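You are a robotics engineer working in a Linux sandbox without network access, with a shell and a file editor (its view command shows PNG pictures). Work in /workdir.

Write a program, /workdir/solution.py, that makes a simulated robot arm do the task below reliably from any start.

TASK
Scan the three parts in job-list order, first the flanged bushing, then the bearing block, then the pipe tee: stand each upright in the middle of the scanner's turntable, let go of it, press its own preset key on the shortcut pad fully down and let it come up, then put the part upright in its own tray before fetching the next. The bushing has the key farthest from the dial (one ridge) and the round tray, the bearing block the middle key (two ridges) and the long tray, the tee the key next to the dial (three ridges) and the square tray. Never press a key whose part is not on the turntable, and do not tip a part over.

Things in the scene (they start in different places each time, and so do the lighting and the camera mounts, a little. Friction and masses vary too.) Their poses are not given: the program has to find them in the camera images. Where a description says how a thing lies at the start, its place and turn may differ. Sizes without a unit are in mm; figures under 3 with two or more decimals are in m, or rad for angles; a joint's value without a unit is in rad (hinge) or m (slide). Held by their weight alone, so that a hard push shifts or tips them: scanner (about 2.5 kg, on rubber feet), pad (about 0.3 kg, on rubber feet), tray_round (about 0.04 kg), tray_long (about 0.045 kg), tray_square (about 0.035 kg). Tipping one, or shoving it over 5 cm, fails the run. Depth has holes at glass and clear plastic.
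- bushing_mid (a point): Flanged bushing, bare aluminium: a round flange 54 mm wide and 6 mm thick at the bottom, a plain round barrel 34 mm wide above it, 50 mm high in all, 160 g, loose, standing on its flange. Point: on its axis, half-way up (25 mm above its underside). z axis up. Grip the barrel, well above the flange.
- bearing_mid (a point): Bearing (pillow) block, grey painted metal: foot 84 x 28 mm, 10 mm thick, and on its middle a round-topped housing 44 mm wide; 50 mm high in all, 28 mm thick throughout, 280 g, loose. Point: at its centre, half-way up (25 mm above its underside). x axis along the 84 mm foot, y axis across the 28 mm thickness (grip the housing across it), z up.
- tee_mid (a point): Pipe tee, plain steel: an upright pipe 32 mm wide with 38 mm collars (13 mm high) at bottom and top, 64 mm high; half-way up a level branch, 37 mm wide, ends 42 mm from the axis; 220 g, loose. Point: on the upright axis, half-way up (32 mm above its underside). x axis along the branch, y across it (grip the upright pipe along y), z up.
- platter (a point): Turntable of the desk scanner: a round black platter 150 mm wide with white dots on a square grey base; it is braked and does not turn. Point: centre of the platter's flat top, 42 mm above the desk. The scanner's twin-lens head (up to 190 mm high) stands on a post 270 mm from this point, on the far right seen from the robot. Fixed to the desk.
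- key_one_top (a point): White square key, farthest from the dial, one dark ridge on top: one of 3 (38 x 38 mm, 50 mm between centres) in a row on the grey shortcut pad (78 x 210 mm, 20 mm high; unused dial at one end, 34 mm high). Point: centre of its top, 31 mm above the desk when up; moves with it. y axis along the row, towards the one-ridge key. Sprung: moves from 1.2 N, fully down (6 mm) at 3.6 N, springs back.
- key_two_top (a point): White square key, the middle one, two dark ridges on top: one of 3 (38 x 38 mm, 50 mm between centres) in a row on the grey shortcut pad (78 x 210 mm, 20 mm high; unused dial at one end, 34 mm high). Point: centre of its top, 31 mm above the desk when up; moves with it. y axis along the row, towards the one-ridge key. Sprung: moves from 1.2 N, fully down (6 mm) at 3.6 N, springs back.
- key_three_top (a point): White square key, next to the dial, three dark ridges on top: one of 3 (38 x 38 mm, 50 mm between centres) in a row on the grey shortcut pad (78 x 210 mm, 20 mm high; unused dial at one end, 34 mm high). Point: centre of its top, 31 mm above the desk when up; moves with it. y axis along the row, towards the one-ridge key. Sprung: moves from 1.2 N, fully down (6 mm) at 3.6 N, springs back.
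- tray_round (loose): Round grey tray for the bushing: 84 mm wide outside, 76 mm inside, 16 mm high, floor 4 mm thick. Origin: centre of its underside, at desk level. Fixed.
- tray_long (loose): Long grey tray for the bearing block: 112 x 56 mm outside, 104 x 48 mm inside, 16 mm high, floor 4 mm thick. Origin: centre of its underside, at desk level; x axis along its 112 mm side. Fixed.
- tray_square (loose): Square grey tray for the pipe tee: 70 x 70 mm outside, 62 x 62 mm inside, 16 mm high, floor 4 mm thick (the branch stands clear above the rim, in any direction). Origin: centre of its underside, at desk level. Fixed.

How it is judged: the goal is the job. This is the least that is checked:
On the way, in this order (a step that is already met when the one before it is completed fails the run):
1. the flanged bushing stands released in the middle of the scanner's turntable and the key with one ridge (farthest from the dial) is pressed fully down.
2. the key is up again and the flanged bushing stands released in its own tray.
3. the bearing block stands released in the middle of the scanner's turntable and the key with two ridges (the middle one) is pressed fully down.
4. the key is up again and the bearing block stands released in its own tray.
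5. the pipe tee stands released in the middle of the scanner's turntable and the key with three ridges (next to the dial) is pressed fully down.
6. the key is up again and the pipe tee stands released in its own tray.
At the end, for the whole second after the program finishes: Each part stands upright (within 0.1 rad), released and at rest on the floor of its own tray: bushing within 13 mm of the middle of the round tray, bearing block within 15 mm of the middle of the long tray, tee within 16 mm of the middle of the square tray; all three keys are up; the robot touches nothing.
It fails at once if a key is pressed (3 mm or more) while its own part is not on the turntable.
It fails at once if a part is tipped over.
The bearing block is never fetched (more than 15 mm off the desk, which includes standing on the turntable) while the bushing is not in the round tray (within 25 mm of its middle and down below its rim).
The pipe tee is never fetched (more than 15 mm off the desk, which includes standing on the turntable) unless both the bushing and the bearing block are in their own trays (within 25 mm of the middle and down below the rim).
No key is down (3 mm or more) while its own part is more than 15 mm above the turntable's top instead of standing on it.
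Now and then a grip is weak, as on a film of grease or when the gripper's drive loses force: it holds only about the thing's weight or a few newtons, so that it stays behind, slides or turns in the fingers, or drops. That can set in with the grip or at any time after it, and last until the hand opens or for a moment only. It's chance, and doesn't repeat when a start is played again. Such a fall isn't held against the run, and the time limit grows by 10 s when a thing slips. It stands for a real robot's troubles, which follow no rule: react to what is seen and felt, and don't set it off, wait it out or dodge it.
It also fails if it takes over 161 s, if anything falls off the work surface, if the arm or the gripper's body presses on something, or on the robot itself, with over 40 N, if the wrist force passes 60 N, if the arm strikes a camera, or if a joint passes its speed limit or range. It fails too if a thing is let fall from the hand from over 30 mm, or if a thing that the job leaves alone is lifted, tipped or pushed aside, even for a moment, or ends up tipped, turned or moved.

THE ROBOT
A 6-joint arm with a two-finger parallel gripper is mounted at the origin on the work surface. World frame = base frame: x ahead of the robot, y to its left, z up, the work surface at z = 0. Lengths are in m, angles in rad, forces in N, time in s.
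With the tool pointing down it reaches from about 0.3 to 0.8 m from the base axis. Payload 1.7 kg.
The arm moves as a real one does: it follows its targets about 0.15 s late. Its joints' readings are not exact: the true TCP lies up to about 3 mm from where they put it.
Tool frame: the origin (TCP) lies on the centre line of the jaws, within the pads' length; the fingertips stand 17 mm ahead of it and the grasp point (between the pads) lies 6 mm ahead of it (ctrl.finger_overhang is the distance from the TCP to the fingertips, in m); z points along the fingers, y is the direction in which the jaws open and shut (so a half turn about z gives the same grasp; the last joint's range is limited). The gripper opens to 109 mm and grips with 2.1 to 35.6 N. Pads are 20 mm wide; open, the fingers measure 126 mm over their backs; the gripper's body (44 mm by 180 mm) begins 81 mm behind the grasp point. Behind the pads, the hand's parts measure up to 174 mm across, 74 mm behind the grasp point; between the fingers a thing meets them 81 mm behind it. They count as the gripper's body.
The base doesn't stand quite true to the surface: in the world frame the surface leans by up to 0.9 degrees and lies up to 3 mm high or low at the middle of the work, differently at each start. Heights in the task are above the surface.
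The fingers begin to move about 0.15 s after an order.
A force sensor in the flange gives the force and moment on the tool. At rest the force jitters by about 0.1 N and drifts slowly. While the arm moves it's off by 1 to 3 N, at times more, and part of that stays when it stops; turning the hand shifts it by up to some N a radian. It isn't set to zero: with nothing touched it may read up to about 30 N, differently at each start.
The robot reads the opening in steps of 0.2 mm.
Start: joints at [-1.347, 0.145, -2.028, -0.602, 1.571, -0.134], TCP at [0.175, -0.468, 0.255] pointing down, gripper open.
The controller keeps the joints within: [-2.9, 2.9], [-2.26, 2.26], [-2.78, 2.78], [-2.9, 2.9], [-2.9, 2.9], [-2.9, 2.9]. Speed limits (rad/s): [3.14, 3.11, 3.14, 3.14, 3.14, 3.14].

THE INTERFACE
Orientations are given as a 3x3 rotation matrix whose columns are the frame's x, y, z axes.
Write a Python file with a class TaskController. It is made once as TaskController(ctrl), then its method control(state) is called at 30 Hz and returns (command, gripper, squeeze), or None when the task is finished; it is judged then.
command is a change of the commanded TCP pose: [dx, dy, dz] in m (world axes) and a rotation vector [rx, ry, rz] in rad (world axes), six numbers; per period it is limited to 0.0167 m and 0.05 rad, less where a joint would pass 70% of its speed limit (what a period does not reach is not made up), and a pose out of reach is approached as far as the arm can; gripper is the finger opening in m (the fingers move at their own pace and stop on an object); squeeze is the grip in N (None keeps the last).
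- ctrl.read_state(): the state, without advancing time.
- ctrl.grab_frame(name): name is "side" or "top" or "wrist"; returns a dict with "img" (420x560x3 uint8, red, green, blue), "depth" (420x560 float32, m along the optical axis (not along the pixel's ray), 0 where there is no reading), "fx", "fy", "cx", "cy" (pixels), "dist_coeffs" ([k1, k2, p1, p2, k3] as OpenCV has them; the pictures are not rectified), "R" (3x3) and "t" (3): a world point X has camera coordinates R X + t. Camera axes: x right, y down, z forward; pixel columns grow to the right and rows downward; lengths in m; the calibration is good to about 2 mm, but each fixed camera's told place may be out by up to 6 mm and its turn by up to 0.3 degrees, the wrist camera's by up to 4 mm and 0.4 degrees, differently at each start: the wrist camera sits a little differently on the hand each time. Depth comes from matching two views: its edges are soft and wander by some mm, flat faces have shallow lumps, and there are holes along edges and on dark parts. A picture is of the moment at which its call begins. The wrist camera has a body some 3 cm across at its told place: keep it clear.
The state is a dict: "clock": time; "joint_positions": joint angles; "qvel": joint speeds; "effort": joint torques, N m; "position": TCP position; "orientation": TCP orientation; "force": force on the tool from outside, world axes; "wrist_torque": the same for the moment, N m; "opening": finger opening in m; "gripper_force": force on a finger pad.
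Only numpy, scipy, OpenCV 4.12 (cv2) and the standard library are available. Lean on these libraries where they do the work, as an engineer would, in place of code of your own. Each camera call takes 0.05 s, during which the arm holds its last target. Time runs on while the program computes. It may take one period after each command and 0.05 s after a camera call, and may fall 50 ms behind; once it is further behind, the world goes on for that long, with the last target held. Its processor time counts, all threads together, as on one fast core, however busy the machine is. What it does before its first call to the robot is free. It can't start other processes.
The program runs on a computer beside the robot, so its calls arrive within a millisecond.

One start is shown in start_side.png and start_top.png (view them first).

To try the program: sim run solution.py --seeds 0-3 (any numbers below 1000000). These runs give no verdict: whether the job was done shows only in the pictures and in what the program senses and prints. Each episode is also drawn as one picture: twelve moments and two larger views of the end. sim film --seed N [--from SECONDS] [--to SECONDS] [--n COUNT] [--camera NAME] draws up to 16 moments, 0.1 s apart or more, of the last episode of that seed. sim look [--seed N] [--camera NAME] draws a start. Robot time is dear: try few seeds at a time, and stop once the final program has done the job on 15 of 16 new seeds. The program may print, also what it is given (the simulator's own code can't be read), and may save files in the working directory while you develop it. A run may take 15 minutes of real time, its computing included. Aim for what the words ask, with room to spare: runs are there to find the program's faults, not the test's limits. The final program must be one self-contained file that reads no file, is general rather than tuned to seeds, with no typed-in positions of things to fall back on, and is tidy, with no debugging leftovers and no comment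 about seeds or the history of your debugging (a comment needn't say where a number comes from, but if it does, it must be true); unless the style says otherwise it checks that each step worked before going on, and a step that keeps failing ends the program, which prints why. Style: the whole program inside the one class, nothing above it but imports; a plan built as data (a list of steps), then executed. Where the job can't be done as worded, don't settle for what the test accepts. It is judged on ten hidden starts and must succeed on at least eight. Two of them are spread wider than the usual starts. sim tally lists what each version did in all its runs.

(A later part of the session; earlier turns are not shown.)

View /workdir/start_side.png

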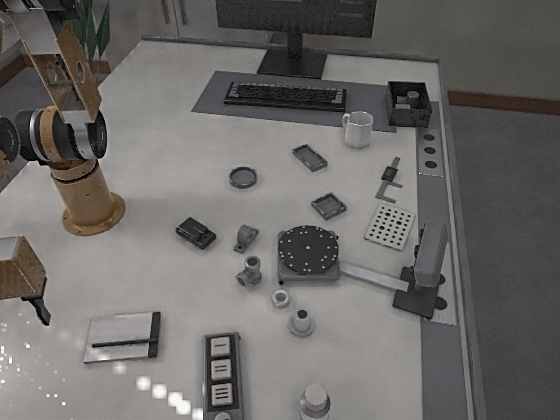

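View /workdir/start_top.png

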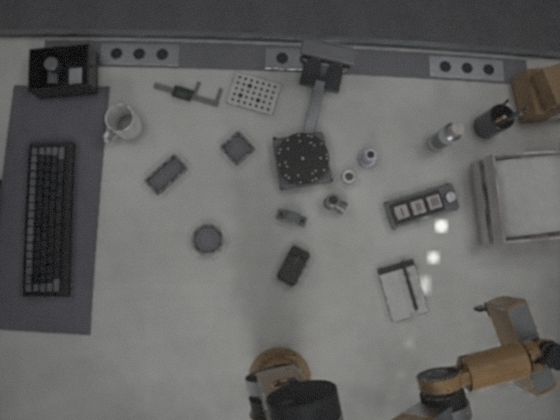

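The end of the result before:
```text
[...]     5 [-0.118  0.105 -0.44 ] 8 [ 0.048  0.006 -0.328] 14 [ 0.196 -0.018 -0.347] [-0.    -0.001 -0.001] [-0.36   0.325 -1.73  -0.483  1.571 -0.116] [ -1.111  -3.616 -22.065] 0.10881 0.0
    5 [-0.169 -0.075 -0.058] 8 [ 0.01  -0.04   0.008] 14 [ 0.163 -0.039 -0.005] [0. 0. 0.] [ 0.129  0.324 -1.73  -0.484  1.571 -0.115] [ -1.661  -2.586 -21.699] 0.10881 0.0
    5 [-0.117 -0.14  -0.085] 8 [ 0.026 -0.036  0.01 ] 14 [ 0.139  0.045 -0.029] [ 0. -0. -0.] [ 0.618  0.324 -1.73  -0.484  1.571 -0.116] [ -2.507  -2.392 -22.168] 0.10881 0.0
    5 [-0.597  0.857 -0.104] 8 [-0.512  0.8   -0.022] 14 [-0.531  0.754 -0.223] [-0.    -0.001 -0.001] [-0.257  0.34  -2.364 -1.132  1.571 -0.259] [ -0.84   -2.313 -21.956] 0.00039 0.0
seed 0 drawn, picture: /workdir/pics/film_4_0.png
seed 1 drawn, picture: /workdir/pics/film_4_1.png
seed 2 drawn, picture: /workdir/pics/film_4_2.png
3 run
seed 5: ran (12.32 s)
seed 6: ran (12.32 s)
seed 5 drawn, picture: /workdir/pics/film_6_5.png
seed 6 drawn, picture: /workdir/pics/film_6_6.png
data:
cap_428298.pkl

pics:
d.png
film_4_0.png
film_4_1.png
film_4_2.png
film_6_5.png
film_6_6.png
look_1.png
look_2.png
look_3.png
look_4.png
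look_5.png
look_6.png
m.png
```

```bash
cd /workdir; cat > v.py <<'E'
import cv2,numpy as np,pickle,glob
def cloud(f):
    K=np.array([[f['fx'],0,f['cx']],[0,f['fy'],f['cy']],[0,0,1]])
    u,v=np.meshgrid(np.arange(560.),np.arange(420.))
    r=cv2.undistortPoints(np.stack([u,v],-1).reshape(-1,1,2),K,f['dist_coeffs']).reshape(420,560,2)
    return (np.dstack([r,np.ones((420,560))])*f['depth'][...,None]-f['t'])@f['R']
def col(z,lo=-.01,hi=.07): return cv2.applyColorMap(np.clip((np.nan_to_num(z)-lo)/(hi-lo)*255,0,255).astype('uint8'),cv2.COLORMAP_TURBO)
if __name__=='__main__':
  np.set_printoptions(precision=4,suppress=True)
  d=pickle.load(open(glob.glob('data/cap*')[0],'rb'))
  o=[];H=np.full((450,700),-1.)
  for f,st in d['w']:
    P=cloud(f);h=col(P[...,2]);h[f['depth']==0]=0
    o.append(np.vstack([f['img'][...,::-1],h]))
    Q=P[f['depth']>.2];q=Q[abs(Q[:,2])<.02]
    for t in(.008,.004,.002,.002):
        c=np.linalg.lstsq(np.c_[q[:,:2]-[.5,0],np.ones(len(q))],q[:,2],rcond=None)[0];e=Q[:,2]-np.c_[Q[:,:2]-[.5,0],np.ones(len(Q))]@c;q=Q[abs(e)<t]
    print(c,e[abs(e)<.003].std(), st['orientation'].T@(-f['R'].T@f['t']-st['position']))
    i=((.95-Q[:,0])/.002).astype(int).clip(0,449);j=((.7-Q[:,1])/.002).astype(int).clip(0,699)
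    if len(o)<5:np.maximum.at(H,(i,j),e)
  print(f['R']@st['orientation'])
  cv2.imwrite('pics/d.png',np.hstack([o[1],o[2],o[4]]));cv2.imwrite('pics/m.png',cv2.resize(col(H),None,fx=2,fy=2,interpolation=0))
E
python3 v.py
```

View /workdir/pics/d.png

View /workdir/pics/m.png

View /workdir/pics/film_6_5.png

```text
[-0.0007  0.0146 -0.0013] 0.0009141373317215756 [ 0.0738  0.0107 -0.1459]
[-0.0014  0.0143 -0.0018] 0.0009085048499703131 [ 0.0738  0.0107 -0.1459]
[-0.002   0.0137 -0.002 ] 0.0009198629077861308 [ 0.0738  0.0107 -0.1459]
[-0.0014  0.0168 -0.0031] 0.0011586895484271302 [ 0.0738  0.0107 -0.1459]
[-0.0017  0.0139 -0.0021] 0.0007635867490565493 [ 0.0738  0.0107 -0.1459]
[[-0.0003  1.      0.0005]
 [-0.9638 -0.0001 -0.2666]
 [-0.2666 -0.0006  0.9638]]
```

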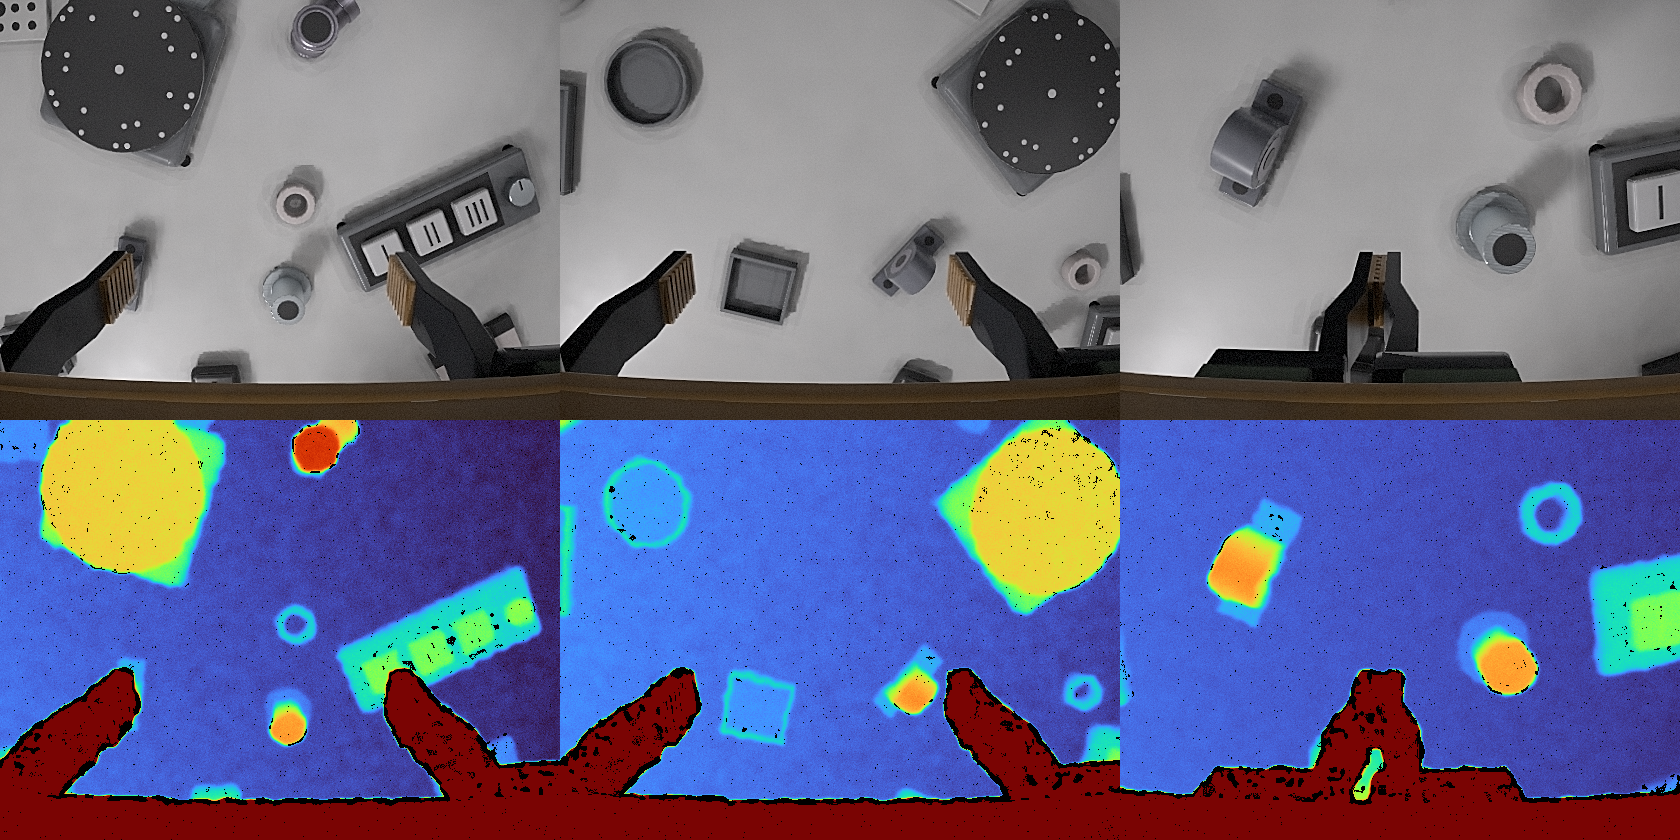

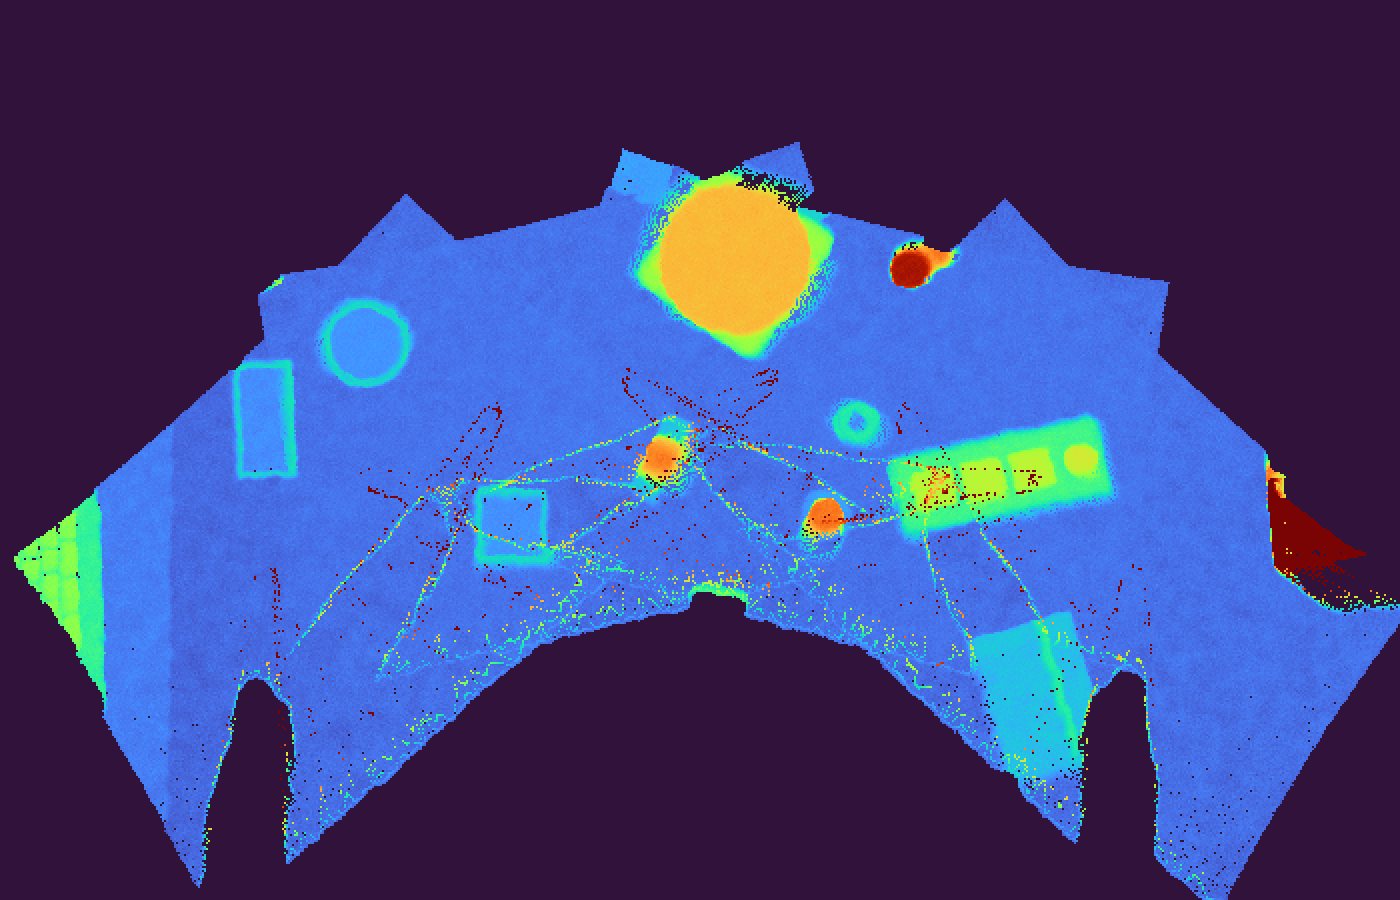

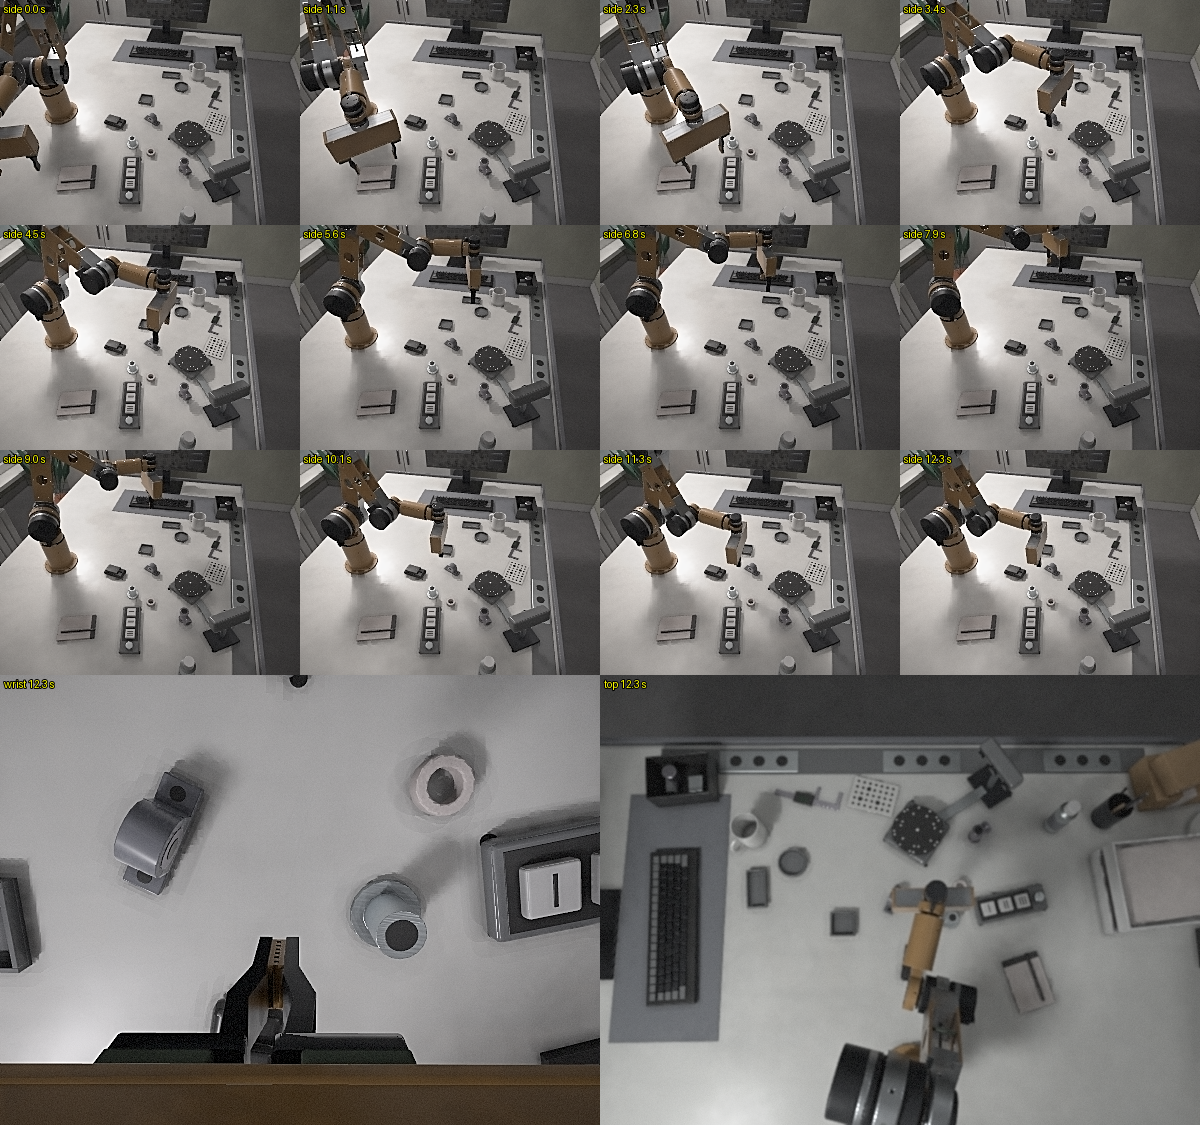

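```bash
cd /workdir; cat > solution.py <<'E'
import cv2
import numpy as np
from scipy import ndimage, optimize
from scipy.spatial.transform import Rotation


class TaskController:
    """Scans three parts: each goes on the turntable, has its key pressed, and goes to its tray.

    Things are found by fitting their shapes to height maps from the wrist camera.
    Poses are in the desk frame, which is the world frame levelled to the measured desk.
    A thing's pose is (x, y, z, yaw) of the centre of its underside. The hand's pose is
    (x, y, z, yaw, pitch) of the TCP; the hand frame is the tool frame turned z up.
    Methods that take robot time are generators that yield one command per period.
    """

    class StepFailed(Exception):
        """A step's check showed that it did not work."""

    # Part, ridges on its key, tray.
    JOBS = (("bushing", 1, "round tray"), ("bearing", 2, "long tray"), ("tee", 3, "square tray"))
    ATTEMPTS = 5

    PERIOD = 1 / 30
    FLIP = np.diag([1.0, -1.0, -1.0])
    # Speed, acceleration, turning speed, turning acceleration.
    BRISK = (0.42, 1.6, 1.35, 5.0)
    GENTLE = (0.22, 0.6, 1.0, 2.5)
    REACH = (0.33, 0.76)
    WRIST_SWING = 2.3        # largest yaw of the hand away from the outward direction
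    SURVEY_HEIGHT = 0.30
    LOOK_HEIGHT = 0.14       # TCP above the underside of the thing looked at
    GRASP_HEIGHT = 0.038     # TCP above the underside of the part gripped
    FULL_OPENING = 0.109
    JAW_ROOM = 0.024         # opening beyond the part's width
    SQUEEZE = 35.0
    GRIP_WIDTH = {"bushing": (0.034, 0.034), "bearing": (0.028, 0.028), "tee": (0.032, 0.038)}
    SEAT_HEIGHT = {"turntable": 0.042, "round tray": 0.004, "long tray": 0.004, "square tray": 0.004}
    KEY_ALONG_PAD = {1: 0.068, 2: 0.018, 3: -0.032}
    KEY_TOP = 0.031
    KEY_TRAVEL = 0.006
    CELL = 0.002             # height map resolution
    MAX_MISFIT = 0.45        # height residual of a fit, relative to the shape's own relief

    def __init__(self, ctrl):
        cv2.setNumThreads(1)
        self.models = {name: self.build_model(name, *shape) for name, shape in self.shapes().items()}
        self.ctrl = ctrl
        self.overhang = ctrl.finger_overhang
        self.state = None
        self.hand = None                  # pose last ordered
        self.sent = None                  # the same as world position and orientation
        self.opening = self.FULL_OPENING
        self.held = None                  # name of the part in the hand
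        self.desk_rotation, self.desk_origin = np.eye(3), np.zeros(3)
        self.camera_place = None          # of the wrist camera in the hand frame, as told
        self.camera_error = np.zeros(3)   # correction to that place
        self.rays = {}
        self.survey_views = []
        self.tall_points = None           # world points from the fixed cameras
        self.scenery = None               # obstacle points other than the three parts
        self.poses = {}
        self.fresh = set()                # parts seen from close by and not touched since
        self.keys = {}
        self.routine = self.execute(self.make_plan())

    def control(self, state):
        self.state = state
        return next(self.routine, None)

    # ------------------------------------------------------------------ plan

    def make_plan(self):
        plan = [(self.survey,), (self.calibrate_camera, self.JOBS[0][0])]
        for part, key, tray in self.JOBS:
            plan += [(self.transfer, part, "turntable"),
                     (self.press_key, key),
                     (self.transfer, part, tray)]
        return plan

    def execute(self, plan):
        self.adopt_measured_pose()
        for action, *arguments in plan:
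            label = f"{action.__name__}({', '.join(map(str, arguments))})"
            for _ in range(self.ATTEMPTS):
                try:
                    yield from action(*arguments)
                    break
                except self.StepFailed as failure:
                    reason = str(failure)
                    print(f"{self.state['clock']:.1f} s: {label} failed: {reason}")
            else:
                print(f"Stopping, {label} keeps failing: {reason}")
                return
        print("All three parts are scanned and stand in their trays.")

    # ----------------------------------------------------------------- steps

    def survey(self):
        """Sweep the wrist camera over the reachable desk and find everything."""
        if self.tall_points is None:
            self.tall_points = self.tall_obstacles()
        self.survey_views = yield from self.sweep()
        self.level_desk(np.vstack([view["points"][::40] for view in self.survey_views]))
        self.adopt_measured_pose()
        chart = self.height_map(self.survey_views)
        for name in self.models:
            self.poses[name] = self.find(name, chart)
        self.scenery = self.scenery_points(chart)

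    def calibrate_camera(self, part):
        """View a part with the hand turned both ways: the disagreement is the camera's offset."""
        centre = self.poses[part][:3]
        sightings = []
        for side in (1, -1):
            yaw = np.arctan2(centre[1], centre[0]) + side * 1.2
            view = yield from self.look_at(centre, yaws=[yaw])
            pose = self.find(part, self.height_map([view], centre))
            sightings.append((pose, self.rotation(yaw)[:2, :2]))
        (first, first_turn), (second, second_turn) = sightings
        error = np.linalg.solve(first_turn - second_turn, second[:2] - first[:2])
        if np.linalg.norm(error) > 0.012:
            raise self.StepFailed(f"two views of the {part} disagree")
        self.camera_error[:2] += error
        chart = self.height_map(self.survey_views)
        for name, pose in self.poses.items():
            self.poses[name] = self.refine(name, chart, pose)[0]
        self.scenery = self.scenery_points(chart)
        self.poses[part] = second + np.r_[second_turn @ error, 0, 0]
        self.fresh.add(part)

    def transfer(self, part, place):
        """Stand a part in the middle of a place, and see that it is there."""
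        if part not in self.fresh:
            yield from self.locate(part)
        if self.stands_in(part, place):
            return
        self.fresh.discard(part)
        try:
            turn = yield from self.pick_up(part)
            yield from self.put_down(part, place, turn)
        except self.StepFailed:
            yield from self.let_go(part)
            raise
        yield from self.let_go(part)
        yield from self.locate(part)
        if not self.stands_in(part, place):
            raise self.StepFailed(f"the {part} is not in the middle of the {place}")

    def press_key(self, key):
        """Push a key to its stop with the shut fingers, and see that it comes up again."""
        self.opening = 0.0
        if not self.keys:
            yield from self.read_pad()
        top = self.keys[key]
        touch = top + [0, 0, self.overhang]
        yaws = self.poses["pad"][3] + np.arange(4) * np.pi / 2
        above = self.choose_pose([np.r_[touch + [0, 0, 0.007], yaw, 0] for yaw in yaws], room=0.004)
        yield from self.travel(above)
        stopped = yield from self.feel_down(touch[2] - self.KEY_TRAVEL - 0.008, force=7.5)
        yield from self.wait(0.25)
        depth = touch[2] - self.to_desk(self.state["position"])[2]
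        yield from self.move(above, self.GENTLE)
        if not stopped or depth < self.KEY_TRAVEL - 0.005:
            self.keys = {}
            raise self.StepFailed("the key's stop was not felt where it should be")
        view = yield from self.look_at(top - [0, 0, self.KEY_TOP])
        if not self.top_height(view, top) > top[2] - self.KEY_TRAVEL / 2:
            raise self.StepFailed("the key did not come up")

    # -------------------------------------------------------------- handling

    def pick_up(self, part):
        """Grip and lift a part; returns its yaw in the hand."""
        pose = self.poses[part]
        narrow, wide = self.GRIP_WIDTH[part]
        self.opening = wide + self.JAW_ROOM
        turns = np.linspace(0, 2 * np.pi, 36 if part == "bushing" else 2, endpoint=False)
        grasp = self.choose_pose([np.r_[pose[:2], pose[2] + self.GRASP_HEIGHT, pose[3] + turn, 0]
                                  for turn in turns], ignore=part)
        yield from self.travel(grasp + [0, 0, 0.055, 0, 0])
        yield from self.settle()
        yield from self.move(grasp, self.GENTLE, force_limit=12.0)
        self.opening = 0.0
        yield from self.wait_for_fingers()
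        if not narrow - 0.004 < self.state["opening"] < wide + 0.004:
            raise self.StepFailed(f"the fingers did not shut on the {part}")
        self.held = part
        yield from self.rise_to(grasp[2] + 0.012, self.GENTLE)
        return pose[3] - grasp[3]

    def put_down(self, part, place, turn):
        """Carry the held part over a place and lower it, upright, until it is felt to stand."""
        seat = self.poses[place][:3] + [0, 0, self.SEAT_HEIGHT[place]]
        yaws = self.poses[place][3] + np.linspace(0, 2 * np.pi, 2 if place == "long tray" else 36,
                                                  endpoint=False)

        def hand_pose(yaw, gap):
            return np.r_[seat + [0, 0, gap] - self.rotation(yaw, -tilt) @ offset, yaw, -tilt]

        offset, tilt = yield from self.inspect_grip(part, turn)
        if offset[2] < -self.GRASP_HEIGHT - 0.006 or abs(tilt) > 0.12:
            yield from self.feel_down(self.hand[2] - 0.012, force=4.0)
            raise self.StepFailed(f"the {part} slipped as it was lifted")
        above = self.choose_pose([hand_pose(yaw, 0.022) for yaw in yaws], ignore=part)
        yield from self.travel(above)
        offset, tilt = yield from self.inspect_grip(part, turn)
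        yield from self.move(hand_pose(above[3], 0.004), self.GENTLE, force_limit=15.0)
        yield from self.feel_down(self.hand[2] - 0.010, force=4.0)
        self.poses[part] = np.r_[seat, above[3] + turn]

    def let_go(self, part):
        self.held = None
        self.opening = self.GRIP_WIDTH[part][1] + self.JAW_ROOM
        yield from self.wait_for_fingers()
        yield from self.rise_to(self.hand[2] + 0.055, self.BRISK)

    def stands_in(self, part, place):
        offset = self.poses[part] - self.poses[place]
        return np.hypot(*offset[:2]) < 0.008 and abs(offset[2] - self.SEAT_HEIGHT[place]) < 0.005

    # ---------------------------------------------------------------- motion

    @staticmethod
    def rotation(yaw, pitch=0.0):
        return Rotation.from_euler("ZY", [yaw, pitch]).as_matrix()

    def to_desk(self, points):
        return (points - self.desk_origin) @ self.desk_rotation

    def adopt_measured_pose(self):
        self.sent = self.state["position"], self.state["orientation"]
        ahead = self.desk_rotation.T @ self.state["orientation"][:, 0]
        self.hand = np.r_[self.to_desk(self.state["position"]), np.arctan2(ahead[1], ahead[0]), 0]

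    def tick(self):
        """Order self.hand for one period, and notice if the held part is lost."""
        position = self.desk_rotation @ self.hand[:3] + self.desk_origin
        orientation = self.desk_rotation @ self.rotation(*self.hand[3:]) @ self.FLIP
        command = np.r_[position - self.sent[0],
                        Rotation.from_matrix(orientation @ self.sent[1].T).as_rotvec()]
        self.sent = position, orientation
        yield command, self.opening, self.SQUEEZE
        if self.held and self.state["opening"] < self.GRIP_WIDTH[self.held][0] - 0.008:
            part, self.held = self.held, None
            self.poses[part][:2] = self.to_desk(self.state["position"])[:2]
            raise self.StepFailed(f"the {part} slipped out of the fingers")

    def wait(self, seconds):
        for _ in range(round(seconds / self.PERIOD)):
            yield from self.tick()

    def settle(self):
        """Come to rest in free space; the next command makes up any shortfall."""
        yield from self.wait(0.27)
        self.sent = self.state["position"], self.state["orientation"]

    def wait_for_fingers(self):
        yield from self.wait(0.27)
        for _ in range(25):
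            before = self.state["opening"]
            yield from self.wait(0.1)
            if abs(self.state["opening"] - before) < 0.0003:
                return

    def move(self, goal, pace, force_limit=np.inf):
        """Move in a straight line; on meeting more than force_limit, go back and fail."""
        start, rest_force = self.hand.copy(), self.state["force"]
        distance, angle = np.linalg.norm((goal - start)[:3]), np.linalg.norm((goal - start)[3:])
        speed, acceleration, turn_speed, turn_acceleration = pace
        effort = max(distance / acceleration, angle / turn_acceleration, 1e-9)
        cruise = max(distance / speed, angle / turn_speed, np.sqrt(effort))
        profile = np.convolve(*(np.ones(int(np.ceil(time / self.PERIOD)))
                                for time in (cruise, effort / cruise)))
        for share in np.cumsum(profile) / profile.sum():
            self.hand = start + share * (goal - start)
            yield from self.tick()
            if np.linalg.norm(self.state["force"] - rest_force) > force_limit:
                self.hand[:3] = self.to_desk(self.state["position"])
                yield from self.move(start, self.BRISK)
                raise self.StepFailed("the hand met something on its way down")

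    def rise_to(self, height, pace):
        yield from self.move(np.r_[self.hand[:2], height, self.hand[3:]], pace)

    def travel(self, goal):
        """Go up, across and down, no higher than the things on the way require."""
        pace = self.GENTLE if self.held else self.BRISK
        height = self.safe_height(self.hand, goal)
        if height > self.hand[2]:
            yield from self.rise_to(height, pace)
        yield from self.move(np.r_[goal[:2], max(height, goal[2]), goal[3:]], pace)
        if height > goal[2]:
            yield from self.move(goal, pace)

    def feel_down(self, lowest, force):
        """Creep down until pushed back with the given force; False if that never happens."""
        yield from self.wait(0.23)
        rest = self.state["force"][2]
        while self.hand[2] > lowest:
            load = (self.state["force"][2] - rest) / force
            if load > 1:
                return True
            self.hand[2] -= 0.014 * np.clip(1 - load, 0.3, 1) * self.PERIOD
            yield from self.tick()
        return False

    # ------------------------------------------------------------- clearance

    def hand_boxes(self):
        """The hand as boxes open to the top: centre x, half length, half width, lowest z."""
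        jaw = (self.state["opening"] if self.held else self.opening) / 2
        return [(0, 0.011, jaw + 0.010, -self.overhang),   # pads
                (0, 0.013, jaw + 0.022, 0.005),            # fingers
                (0, 0.020, jaw + 0.033, 0.035),            # finger roots
                (0, 0.025, 0.090, 0.068),                  # body
                (0.025, 0.070, 0.045, 0.125)]              # wrist and camera

    def obstacles(self, ignore):
        parts = [self.models[part]["surface"] @ self.rotation(self.poses[part][3]).T + self.poses[part][:3]
                 for part in self.GRIP_WIDTH if part != ignore]
        return np.vstack([self.scenery, *parts])

    def box_gaps(self, pose, points, boxes):
        """Level and vertical gaps from each box of the hand (rows) to each nearby point."""
        points = points[np.abs(points[:, :2] - pose[:2]).max(axis=1) < 0.14]
        x, y, z = ((points - pose[:3]) @ self.rotation(pose[3])).T
        centre, length, width, bottom = np.array(boxes).T[:, :, None]
        return np.hypot((abs(x - centre) - length).clip(0), (abs(y) - width).clip(0)), bottom - z

    def safe_height(self, start, goal):
        """Lowest TCP height at which the hand and its load clear everything between two poses."""
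        points, boxes = self.obstacles(self.held), self.hand_boxes()
        if self.held:
            boxes.append((0, 0.042, 0.027, -self.GRASP_HEIGHT - 0.006))
        else:
            boxes.append((0, 0.013, self.state["opening"] / 2 + 0.010, -self.overhang))
        count = 2 + int(np.linalg.norm((goal - start)[:2]) / 0.025 + abs(goal[3] - start[3]) / 0.3)
        height = 0.0
        for pose in np.linspace(start, goal, count):
            level, vertical = self.box_gaps(pose, points, boxes)
            height = max(height, pose[2] - vertical[level < 0.015].min(initial=np.inf))
        return height + 0.012

    def choose_pose(self, candidates, ignore=None, room=0.02):
        """The reachable hand pose with the best mix of room around it and little turning."""
        points, boxes = self.obstacles(ignore), self.hand_boxes()
        ranked = []
        for pose in candidates:
            outward = np.arctan2(pose[1], pose[0])
            swing = (pose[3] - outward + np.pi) % (2 * np.pi) - np.pi
            if abs(swing) > self.WRIST_SWING:
                continue
            pose = np.r_[pose[:3], outward + swing, pose[4]]
            level, vertical = self.box_gaps(pose, points, boxes)
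            gap = np.hypot(level, vertical.clip(0)).min(initial=room)
            radius = np.hypot(*pose[:2])
            cost = (0.002 * abs(pose[3] - self.hand[3]) + 0.001 * swing ** 2 - gap
                    + abs(radius - np.clip(radius, *self.REACH)))
            ranked.append((cost, pose))
        return min(ranked, key=lambda entry: entry[0])[1]

    # --------------------------------------------------------------- looking

    def sweep(self):
        """Wrist views from two arcs around the base."""
        self.opening = 0.0
        views = []
        if self.hand[2] < self.SURVEY_HEIGHT - 0.06:
            yield from self.rise_to(self.SURVEY_HEIGHT, self.BRISK)
        for radius, bearings in ((0.47, (-0.8, -0.27, 0.27, 0.8)), (0.63, (0.65, 0.25, -0.15, -0.55))):
            for bearing in bearings:
                yield from self.move(np.array([radius * np.cos(bearing), radius * np.sin(bearing),
                                               self.SURVEY_HEIGHT, bearing, 0]), self.BRISK)
                views.append((yield from self.wrist_view()))
        return views

    def look_at(self, point, yaws=None, height=LOOK_HEIGHT, beyond=0.008):
        """A view from the wrist camera nearly straight above a point."""
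        if yaws is None:
            yaws = self.hand[3] + np.arange(12) * np.pi / 6
        reach_back = np.r_[self.camera_place[0] - beyond, self.camera_place[1], -height]
        yield from self.travel(self.choose_pose([np.r_[point - self.rotation(yaw) @ reach_back, yaw, 0]
                                                 for yaw in yaws]))
        return (yield from self.wrist_view())

    def locate(self, part):
        """Measure a part's pose from close by, searching wider if it is not where expected."""
        for search in ("close", "wide", "close", "everywhere", "close"):
            centre = self.poses[part][:3]
            if search == "close":
                chart = self.height_map([(yield from self.look_at(centre))], centre)
            elif search == "wide":
                view = yield from self.look_at(centre, height=0.24, beyond=0.045)
                chart = self.height_map([view], centre, 0.2)
            else:
                chart = self.height_map((yield from self.sweep()))
            try:
                self.poses[part] = self.find(part, chart, on_supports=True)
            except self.StepFailed:
                continue
            if search == "close" and np.linalg.norm(self.poses[part][:2] - centre[:2]) < 0.025:
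                self.fresh.add(part)
                return
        raise self.StepFailed(f"the {part} is nowhere seen standing upright")

    def read_pad(self):
        """Measure the keys from close by, and tell them apart by their ridges."""
        centre, yaw = self.poses["pad"][:3], self.poses["pad"][3]
        view = yield from self.look_at(centre, yaws=[yaw, yaw + np.pi], beyond=0.02)
        chart = self.height_map([view], centre, 0.14)
        for turn in (0, np.pi):
            pose = self.refine("pad", chart, np.r_[centre, yaw + turn])[0]
            axes = self.rotation(pose[3])
            keys = {key: pose[:3] + axes @ [0, along, self.KEY_TOP]
                    for key, along in self.KEY_ALONG_PAD.items()}
            if sum(self.count_ridges(view, top, axes) == key for key, top in keys.items()) >= 2:
                self.poses["pad"] = pose
                self.keys = {key: np.r_[top[:2], self.top_height(view, top)] for key, top in keys.items()}
                return
        raise self.StepFailed("the ridges on the keys could not be read")

    def count_ridges(self, view, top, axes):
        x, y, _ = ((self.desk_points(view) - top) @ axes).T
        inside = (abs(x) < 0.008) & (abs(y) < 0.015)
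        stripe = ((y[inside] + 0.015) / 0.001).astype(int)
        shade = np.bincount(stripe, view["shade"][inside], 30) / np.bincount(stripe, minlength=30).clip(1)
        return ndimage.label(shade < 0.6 * shade.max())[1]

    def top_height(self, view, centre):
        points = self.desk_points(view)
        near = np.linalg.norm(points[:, :2] - centre[:2], axis=1) < 0.014
        if near.sum() < 50:
            raise self.StepFailed("the key is not in view")
        return np.median(points[near, 2])

    def inspect_grip(self, part, turn):
        """Where the held part's underside is in the hand frame, and its tilt about the jaw axis."""
        yield from self.wait(0.2)
        points, valid = self.unproject("wrist", self.ctrl.grab_frame("wrist"), 0.006)
        axes = self.state["orientation"] @ self.FLIP
        points = (points[valid][::7] - self.state["position"]) @ axes + self.camera_error
        x, y, z = points.T
        points = points[(abs(x) < 0.05) & (abs(y) < 0.011) & (z > -self.GRASP_HEIGHT) & (z < 0.05)]
        if len(points) < 50:
            raise self.StepFailed(f"the {part} is not seen between the fingers")
        model = self.models[part]

        def distances(grip):
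            local = (points - [grip[0], 0, grip[1]]) @ self.rotation(0, grip[2]) @ self.rotation(turn)
            return ndimage.map_coordinates(model["distance"], (local * 1000 - model["corner"]).T,
                                           order=1, mode="nearest")

        fit = optimize.least_squares(distances, [0, -self.GRASP_HEIGHT, 0], loss="cauchy",
                                     f_scale=1.5, x_scale=[0.001, 0.001, 0.03], max_nfev=30)
        return np.array([fit.x[0], 0, fit.x[1]]), fit.x[2]

    # ---------------------------------------------------------- point clouds

    def unproject(self, camera, frame, max_step):
        """World points per pixel, and which of them are neither holes nor on a depth edge."""
        depth = frame["depth"]
        if camera not in self.rays:
            matrix = np.array([[frame["fx"], 0, frame["cx"]], [0, frame["fy"], frame["cy"]], [0, 0, 1]])
            pixels = np.indices(depth.shape)[::-1].reshape(2, -1).T.astype(np.float32)
            flat = cv2.undistortPoints(pixels[:, None].copy(), matrix, np.asarray(frame["dist_coeffs"]))
            self.rays[camera] = cv2.convertPointsToHomogeneous(flat).reshape(-1, 3)
        kernel = np.ones((3, 3), np.uint8)
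        step = cv2.dilate(depth, kernel) - cv2.erode(np.where(depth > 0, depth, np.float32(9)), kernel)
        points = (self.rays[camera] * depth.reshape(-1, 1) - frame["t"]) @ frame["R"]
        return points.reshape(*depth.shape, 3), (depth > 0) & (step < max_step)

    def wrist_view(self):
        """Come to rest and take the wrist camera's points, without those on the hand itself."""
        yield from self.settle()
        frame = self.ctrl.grab_frame("wrist")
        points, valid = self.unproject("wrist", frame, 0.012)
        position, axes = self.state["position"], self.state["orientation"] @ self.FLIP
        on_hand = (frame["depth"] > 0) & (points[..., 2] > position[2] - self.overhang - 0.015)
        valid &= cv2.dilate(on_hand.astype(np.uint8), np.ones((19, 19), np.uint8)) == 0
        camera = -frame["R"].T @ frame["t"]
        self.camera_place = (camera - position) @ axes
        points = points[valid]
        sight = points - camera
        slant = np.hypot(sight[:, 0], sight[:, 1]) / sight[:, 2]
        return {"points": points, "axes": axes, "weight": 1 / (0.05 + slant ** 2) ** 2,
                "shade": frame["img"][..., 1][valid]}

    def desk_points(self, view):
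        return self.to_desk(view["points"] + view["axes"] @ self.camera_error)

    def tall_obstacles(self):
        """World points of tall things ahead of the robot, from the fixed cameras."""
        clouds = [self.unproject(camera, self.ctrl.grab_frame(camera), 0.025) for camera in ("top", "side")]
        points = np.vstack([points[valid] for points, valid in clouds])
        off_robot = (points[:, 0] > 0.25) & (
            np.linalg.norm(points[:, :2] - self.state["position"][:2], axis=1) > 0.15)
        return points[off_robot & (points[:, 2] > 0.095) & (points[:, 2] < self.SURVEY_HEIGHT)]

    def level_desk(self, points):
        design = np.c_[points[:, :2], np.ones(len(points))]
        plane = np.array([0, 0, np.median(points[:, 2])])
        for band in (0.012, 0.006, 0.003, 0.002):
            on_desk = abs(points[:, 2] - design @ plane) < band
            plane = np.linalg.lstsq(design[on_desk], points[on_desk, 2], rcond=None)[0]
        self.desk_rotation = Rotation.from_rotvec([plane[1], -plane[0], 0]).as_matrix()
        self.desk_origin = np.array([0, 0, plane[2]])

    def height_map(self, views, centre=None, radius=0.11):
        """Heights above the desk, around a centre or else over all that is in reach."""
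        if centre is None:
            low, size = np.array([0.15, -0.65]), np.array([0.7, 1.3])
        else:
            low, size = centre[:2] - radius, np.full(2, 2 * radius)
        shape = tuple(np.round(size / self.CELL).astype(int))
        points = np.vstack([self.desk_points(view) for view in views])
        weight = np.concatenate([view["weight"] for view in views])
        row, column = np.round((points[:, :2] - low) / self.CELL).astype(int).T
        inside = (row >= 0) & (row < shape[0]) & (column >= 0) & (column < shape[1])
        cell = (row * shape[1] + column)[inside]
        total, moment = (np.bincount(cell, values[inside], np.prod(shape)).reshape(shape)
                         for values in (weight, weight * points[:, 2]))
        seen = total > 0
        height = moment / np.where(seen, total, 1)
        on_desk = points[::10, 2][abs(points[::10, 2]) < 0.004]
        level = np.median(on_desk) if len(on_desk) else 0.0
        return {"height": np.where(seen, height - level, 0), "seen": seen, "level": level,
                "xy": np.moveaxis(np.indices(shape), 0, -1) * self.CELL + low}

    def scenery_points(self, chart):
        height = cv2.medianBlur(chart["height"].astype(np.float32), 3)
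        points = np.dstack([chart["xy"], height])[::2, ::2].reshape(-1, 3)
        points = points[points[:, 2] > 0.008]
        for part in self.GRIP_WIDTH:
            points = points[self.sample(part, "outside", self.poses[part], points[:, :2]) > 0.008]
        tall = np.unique(np.round(self.to_desk(self.tall_points) / 0.008), axis=0) * 0.008
        return np.vstack([points, tall[np.hypot(tall[:, 0], tall[:, 1]) < 0.95]])

    # ---------------------------------------------------------------- shapes

    def shapes(self):
        """Per thing: half extent in x and y and height (mm), the turn that maps it onto
        itself (0 if round), and a test for points (mm) inside it."""
        def box(x, y, length, width):
            return (abs(x) < length / 2) & (abs(y) < width / 2)

        def disc(x, y, width):
            return np.hypot(x, y) < width / 2

        def bushing(x, y, z):
            return disc(x, y, 34) | disc(x, y, 54) & (z < 6)

        def bearing(x, y, z):
            return (abs(y) < 14) & (box(x, z, 84, 20) | box(x, z, 44, 56) | disc(x, z - 28, 44))

        def tee(x, y, z):
            branch = disc(y, z - 32, 32) & (x > 0) | disc(y, z - 32, 37) & (x > 29)
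            return disc(x, y, 32) | disc(x, y, 38) & (abs(z - 32) > 19) | branch & (x < 42)

        def turntable(x, y, z):
            return disc(x, y, 150) | box(x, y, 150, 150) & (z < 30)

        def pad(x, y, z):
            keys = np.any([box(x, y - 1000 * along, 38, 38) for along in self.KEY_ALONG_PAD.values()], 0)
            return box(x, y, 78, 210) & (z < 20) | keys & (z < 31) | disc(x, y + 82, 34)

        def round_tray(x, y, z):
            return disc(x, y, 84) & ((z < 4) | ~disc(x, y, 76))

        def long_tray(x, y, z):
            return box(x, y, 112, 56) & ((z < 4) | ~box(x, y, 104, 48))

        def square_tray(x, y, z):
            return box(x, y, 70, 70) & ((z < 4) | ~box(x, y, 62, 62))

        return {"bushing": (27, 27, 50, 0, bushing),
                "bearing": (42, 14, 50, np.pi, bearing),
                "tee": (42, 19, 64, 2 * np.pi, tee),
                "turntable": (75, 75, 42, np.pi / 2, turntable),
                "pad": (39, 105, 34, np.pi, pad),
                "round tray": (42, 42, 16, 0, round_tray),
                "long tray": (56, 28, 16, np.pi, long_tray),
                "square tray": (35, 35, 16, np.pi / 2, square_tray)}

    def build_model(self, name, half_x, half_y, top, period, inside):
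        """Height image, distance fields and search templates of a shape, from 1 mm voxels."""
        border = 16
        x, y, z = (axis + 0.5 for axis in np.ogrid[-half_x - border:half_x + border,
                                                   -half_y - border:half_y + border,
                                                   -border:top + border])
        solid = inside(x, y, z) & (z > 0) & (z < top)
        height = (solid * (z + 0.5)).max(axis=2) / 1000
        corner = np.array([x.min(), y.min(), z.min()])
        model = {"corner": corner, "height": ndimage.gaussian_filter(height, 1.5),
                 "outside": ndimage.distance_transform_edt(height == 0) / 1000,
                 "radius": np.hypot(half_x, half_y) / 1000 + 0.008,
                 "yaws": np.arange(0, max(period, 0.01) - 0.001, np.pi / 18)}
        if name in self.GRIP_WIDTH:
            model["distance"] = np.where(solid, 0.5 - ndimage.distance_transform_edt(solid),
                                         ndimage.distance_transform_edt(~solid) - 0.5)
            cells = np.argwhere(height[::3, ::3] > 0) * 3
            model["surface"] = np.c_[(cells + corner[:2]) / 1000, height[tuple(cells.T)]]
        return model

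    def sample(self, name, layer, pose, xy):
        """A model's image at desk points, with the thing in the given pose."""
        model = self.models[name]
        local = (xy - pose[:2]) @ self.rotation(pose[3])[:2, :2] * 1000 - model["corner"][:2]
        return ndimage.map_coordinates(model[layer], np.moveaxis(local, -1, 0), order=1, mode="nearest")

    def find(self, name, chart, on_supports=False):
        """The pose at which a thing best matches a height map."""
        model = self.models[name]
        height = chart["height"]
        ground = np.zeros_like(height)
        if on_supports:
            for place in self.SEAT_HEIGHT:
                ground += self.sample(place, "height", self.poses[place], chart["xy"])
        relief = (height - ground).clip(0, 0.1).astype(np.float32)
        half = int(model["radius"] / self.CELL)
        grid = np.moveaxis(np.mgrid[-half:half + 1, -half:half + 1], 0, -1) * self.CELL
        seen = chart["seen"].astype(np.float32)
        starts = []
        for yaw in model["yaws"]:
            pose = np.array([0, 0, 0, yaw])
            mask = (self.sample(name, "outside", pose, grid) < 0.007).astype(np.float32)
            template = self.sample(name, "height", pose, grid).astype(np.float32) * mask
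            cost = (cv2.filter2D(relief ** 2, -1, mask) - 2 * cv2.filter2D(relief, -1, template)
                    + (template ** 2).sum())
            best = np.unravel_index(cost.argmin(), cost.shape)
            starts.append((cost[best], np.r_[chart["xy"][best], ground[best], yaw]))
        start = min(starts, key=lambda entry: entry[0])[1]
        pose, misfit = self.refine(name, chart, start, ground if on_supports else None)
        if not misfit < self.MAX_MISFIT:
            raise self.StepFailed(f"the {name} was not found")
        return pose

    def refine(self, name, chart, start, ground=None):
        """Least-squares pose near a start, and its misfit. Given the heights of the ground
        around it, the thing's own height is fitted too; otherwise it stands on the desk."""
        near = chart["seen"] & (abs(chart["xy"] - start[:2]).max(axis=2) < self.models[name]["radius"])
        near[near] = self.sample(name, "outside", start, chart["xy"][near]) < 0.008
        if near.sum() < 200:
            return start, np.inf
        xy, measured = chart["xy"][near], chart["height"][near]

        def expected(pose):
            height = self.sample(name, "height", pose, xy)
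            if ground is None:
                return height
            cover = (height / 0.006).clip(0, 1)
            return height + cover * pose[2] + (1 - cover) * ground[near]

        fit = optimize.least_squares(lambda step: expected(start + step) - measured, np.zeros(4),
                                     loss="soft_l1", f_scale=0.003, max_nfev=20,
                                     x_scale=[0.002, 0.002, 0.002, 0.05], ftol=1e-4, gtol=None)
        pose = start + fit.x
        misfit = abs(fit.fun).mean() / self.sample(name, "height", pose, xy).std()
        pose[2] = chart["level"] + (0 if ground is None else pose[2])
        return pose, misfit
E
cat > hooks.py <<'E'

import pickle, time, os
Base=TaskController
class TaskController(Base):
    def __init__(s,ctrl):
        np.set_printoptions(precision=4,suppress=True,linewidth=200)
        super().__init__(ctrl); s.log=[]; s.rec=[]; s.id='%06d'%(time.time_ns()//1000%10**6); print('id',s.id)
    def p(s,*a): print('%.1f'%s.state['clock'],*a)
    def control(s,st):
        try: r=super().control(st)
        except Exception:
            s.dump(); raise
        s.log.append(np.r_[st['clock'],s.to_desk(st['position']),s.hand,st['force'],st['opening'],st['gripper_force'],s.held is not None,st['wrist_torque'],st['joint_positions']])
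        if r is None: s.dump()
        return r
    def dump(s):
        pickle.dump((np.array(s.log),s.rec,s.poses,s.scenery),open('data/r%s.pkl'%s.id,'wb'))
    def height_map(s,*a,**k):
        c=super().height_map(*a,**k); s.rec.append(('chart',s.state['clock'],c)); return c
    def refine(s,name,*a,**k):
        r=super().refine(name,*a,**k); s.p('fit',name,r[0],'%.2f'%r[1]); return r
    def unproject(s,c,f,m):
        s.rec.append(('frame',s.state['clock'],f,s.state,s.held)); return super().unproject(c,f,m)
    def inspect_grip(s,*a):
        r=yield from super().inspect_grip(*a); s.p('grip',a[0],r[0]*1e3,'%.3f'%r[1],s.state['opening'],'%.1f'%s.state['gripper_force']); return r
    def feel_down(s,lowest,force):
        z=s.hand[2]; r=yield from super().feel_down(lowest,force); s.p('feel',r,'%.1f'%((z-s.to_desk(s.state['position'])[2])*1e3)); return r
    def count_ridges(s,*a):
        r=super().count_ridges(*a); print('ridges',r,end=' '); return r
    def calibrate_camera(s,p):
        yield from super().calibrate_camera(p); s.p('camerr',s.camera_error)
    def transfer(s,a,b):
        yield from super().transfer(a,b); s.p('PLACED',a,b,(s.poses[a]-s.poses[b])[:3]*1e3)
E
cat solution.py hooks.py > dev.py; sim run dev.py --seeds 0
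```

```text
seed 0: stopped at 89.28 s: the program stopped with an error, or used up its computing time (89.28 s, 3.55 s of it while the program computed)
  peaks (forces smoothed over 0.04 s; joint_speed as a share of its limit): {'wrist_N': 21.47, 'joint_speed': 0.64}
  printed:
    Traceback (most recent call last):
      File "/workdir/dev.py", line 674, in control
        if r is None: s.dump()
                      ~~~~~~^^
      File "/workdir/dev.py", line 677, in dump
        pickle.dump((np.array(s.log),s.rec,s.poses,s.scenery),open('data/r%s.pkl'%s.id,'wb'))
        ~~~~~~~~~~~^^^^^^^^^^^^^^^^^^^^^^^^^^^^^^^^^^^^^^^^^^^^^^^^^^^^^^^^^^^^^^^^^^^^^^^^^^
    OSError: [Errno 27] File too large
    id 517260
    9.0 fit bushing [ 0.5499 -0.1644 -0.      0.026 ] 0.10
    9.0 fit bearing [ 0.457   0.0514 -0.      2.6241] 0.11
    9.0 fit tee [ 0.4436 -0.0336 -0.      3.2265] 0.31
    9.0 fit turntable [ 0.6507 -0.0612 -0.      0.9393] 0.18
    9.0 fit pad [ 0.5061 -0.3342 -0.      0.2574] 0.17
    9.0 fit round tray [ 0.4401  0.1959 -0.      0.    ] 0.29
    9.0 fit long tray [ 0.4908  0.4971 -0.      0.3502] 0.40
    9.0 fit square tray [ 0.5507  0.3459 -0.      0.8621] 0.39
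    13.6 fit bushing [ 0.5532 -0.1685  0.0011 -0.0571] 0.09
    16.0 fit bushing [ 0.5522 -0.1615  0.0005  0.1315] 0.13
    16.0 fit bushing [ 0.5536 -0.1637 -0.      0.1907] 0.10
    16.0 fit bearing [ 0.4597  0.0539 -0.      2.6305] 0.10
    16.0 fit tee [ 0.4469 -0.0322 -0.      3.2357] 0.24
    16.0 fit turntable [ 0.6538 -0.0599 -0.      0.941 ] 0.16
    16.0 fit pad [ 0.5097 -0.3342 -0.      0.256 ] 0.17
    16.0 fit round tray [ 0.4429  0.1982 -0.      0.2798] 0.28
    16.0 fit long tray [ 0.4925  0.5005 -0.      0.3484] 0.39
    16.0 fit square tray [ 0.5526  0.3491 -0.      0.8643] 0.38
    16.0 camerr [0.0034 0.0016 0.    ]
    18.8 grip bushing [ -3.4848   0.     -38.5687] 0.016 0.03276 35.0
    20.6 grip bushing [ -3.3841   0.     -38.5354] 0.012 0.03276 35.0
    21.8 feel True 1.9
    23.4 fit bushing [ 0.6558 -0.0623  0.0444 -0.0673] 0.09
    23.4 PLACED bushing turntable [ 1.9921 -2.447  44.4318]
    24.9 fit pad [ 0.5086 -0.3355  0.0015  0.2489] 0.14
    ridges 1 ridges 2 ridges 3 27.2 feel True 14.7
    31.7 grip bushing [ -3.4517   0.     -40.7026] 0.019 0.03276 35.0
    34.5 grip bushing [ -3.4315   0.     -40.7394] 0.013 0.03276 35.0
    35.7 feel True 3.3
    37.3 fit bushing [ 0.4467  0.1991  0.0049 -0.0827] 0.08
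    37.3 PLACED bushing round tray [3.7885 0.8846 4.956 ]
    38.2 fit bearing [0.4607 0.0526 0.0006 2.5954] 0.07
    41.1 grip bearing [ -1.1749   0.     -38.3659] -0.005 0.027885 35.0
    43.3 grip bearing [ -1.0961   0.     -38.4315] -0.005 0.027885 35.0
    44.3 feel True 2.5
    46.0 fit bearing [ 0.6559 -0.059   0.0438  2.6786] 0.10
    46.0 PLACED bearing turntable [ 2.1227  0.8591 43.7821]
    49.0 feel True 14.3
    53.4 grip bearing [ -1.3548   0.     -40.4208] -0.003 0.027885 35.0
    57.4 grip bearing [ -1.3877   0.     -40.4196] -0.003 0.027885 35.0
    58.7 feel True 4.7
    60.3 fit bearing [0.4949 0.503  0.0036 0.3436] 0.11
    60.3 PLACED bearing long tray [2.3315 2.5572 3.6091]
    62.1 fit tee [ 0.4483 -0.0344  0.0018  3.1857] 0.12
    64.9 grip tee [  2.2061   0.     -39.4521] -0.085 0.034515 35.0
    67.0 grip tee [  2.2871   0.     -39.4681] -0.087 0.034515 35.0
    68.0 feel True 1.9
    69.8 fit tee [ 0.6564 -0.059   0.0445  3.2285] 0.12
    69.8 PLACED tee turntable [ 2.5701  0.9026 44.5019]
    73.0 feel True 14.4
    77.6 grip tee [  9.7832   0.     -39.6166] -0.195 0.0351 35.0
    78.8 feel True 7.4
    79.8 s: transfer(tee, square tray) failed: the tee slipped as it was lifted
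    80.5 fit tee [ 0.6714 -0.0559  0.0442  3.2568] 0.14
    83.1 grip tee [ -2.2327   0.     -40.3001] -0.018 0.0351 35.0
    86.3 grip tee [ -2.1457   0.     -40.3102] -0.022 0.0351 35.0
    87.5 feel True 3.6
    89.2 fit tee [0.5556 0.3512 0.0048 3.2962] 0.14
    89.2 PLACED tee square tray [3.0393 2.1363 4.779 ]
    All three parts are scanned and stand in their trays.
seed 0 drawn, picture: /workdir/pics/film_7_0.png
1 run
```

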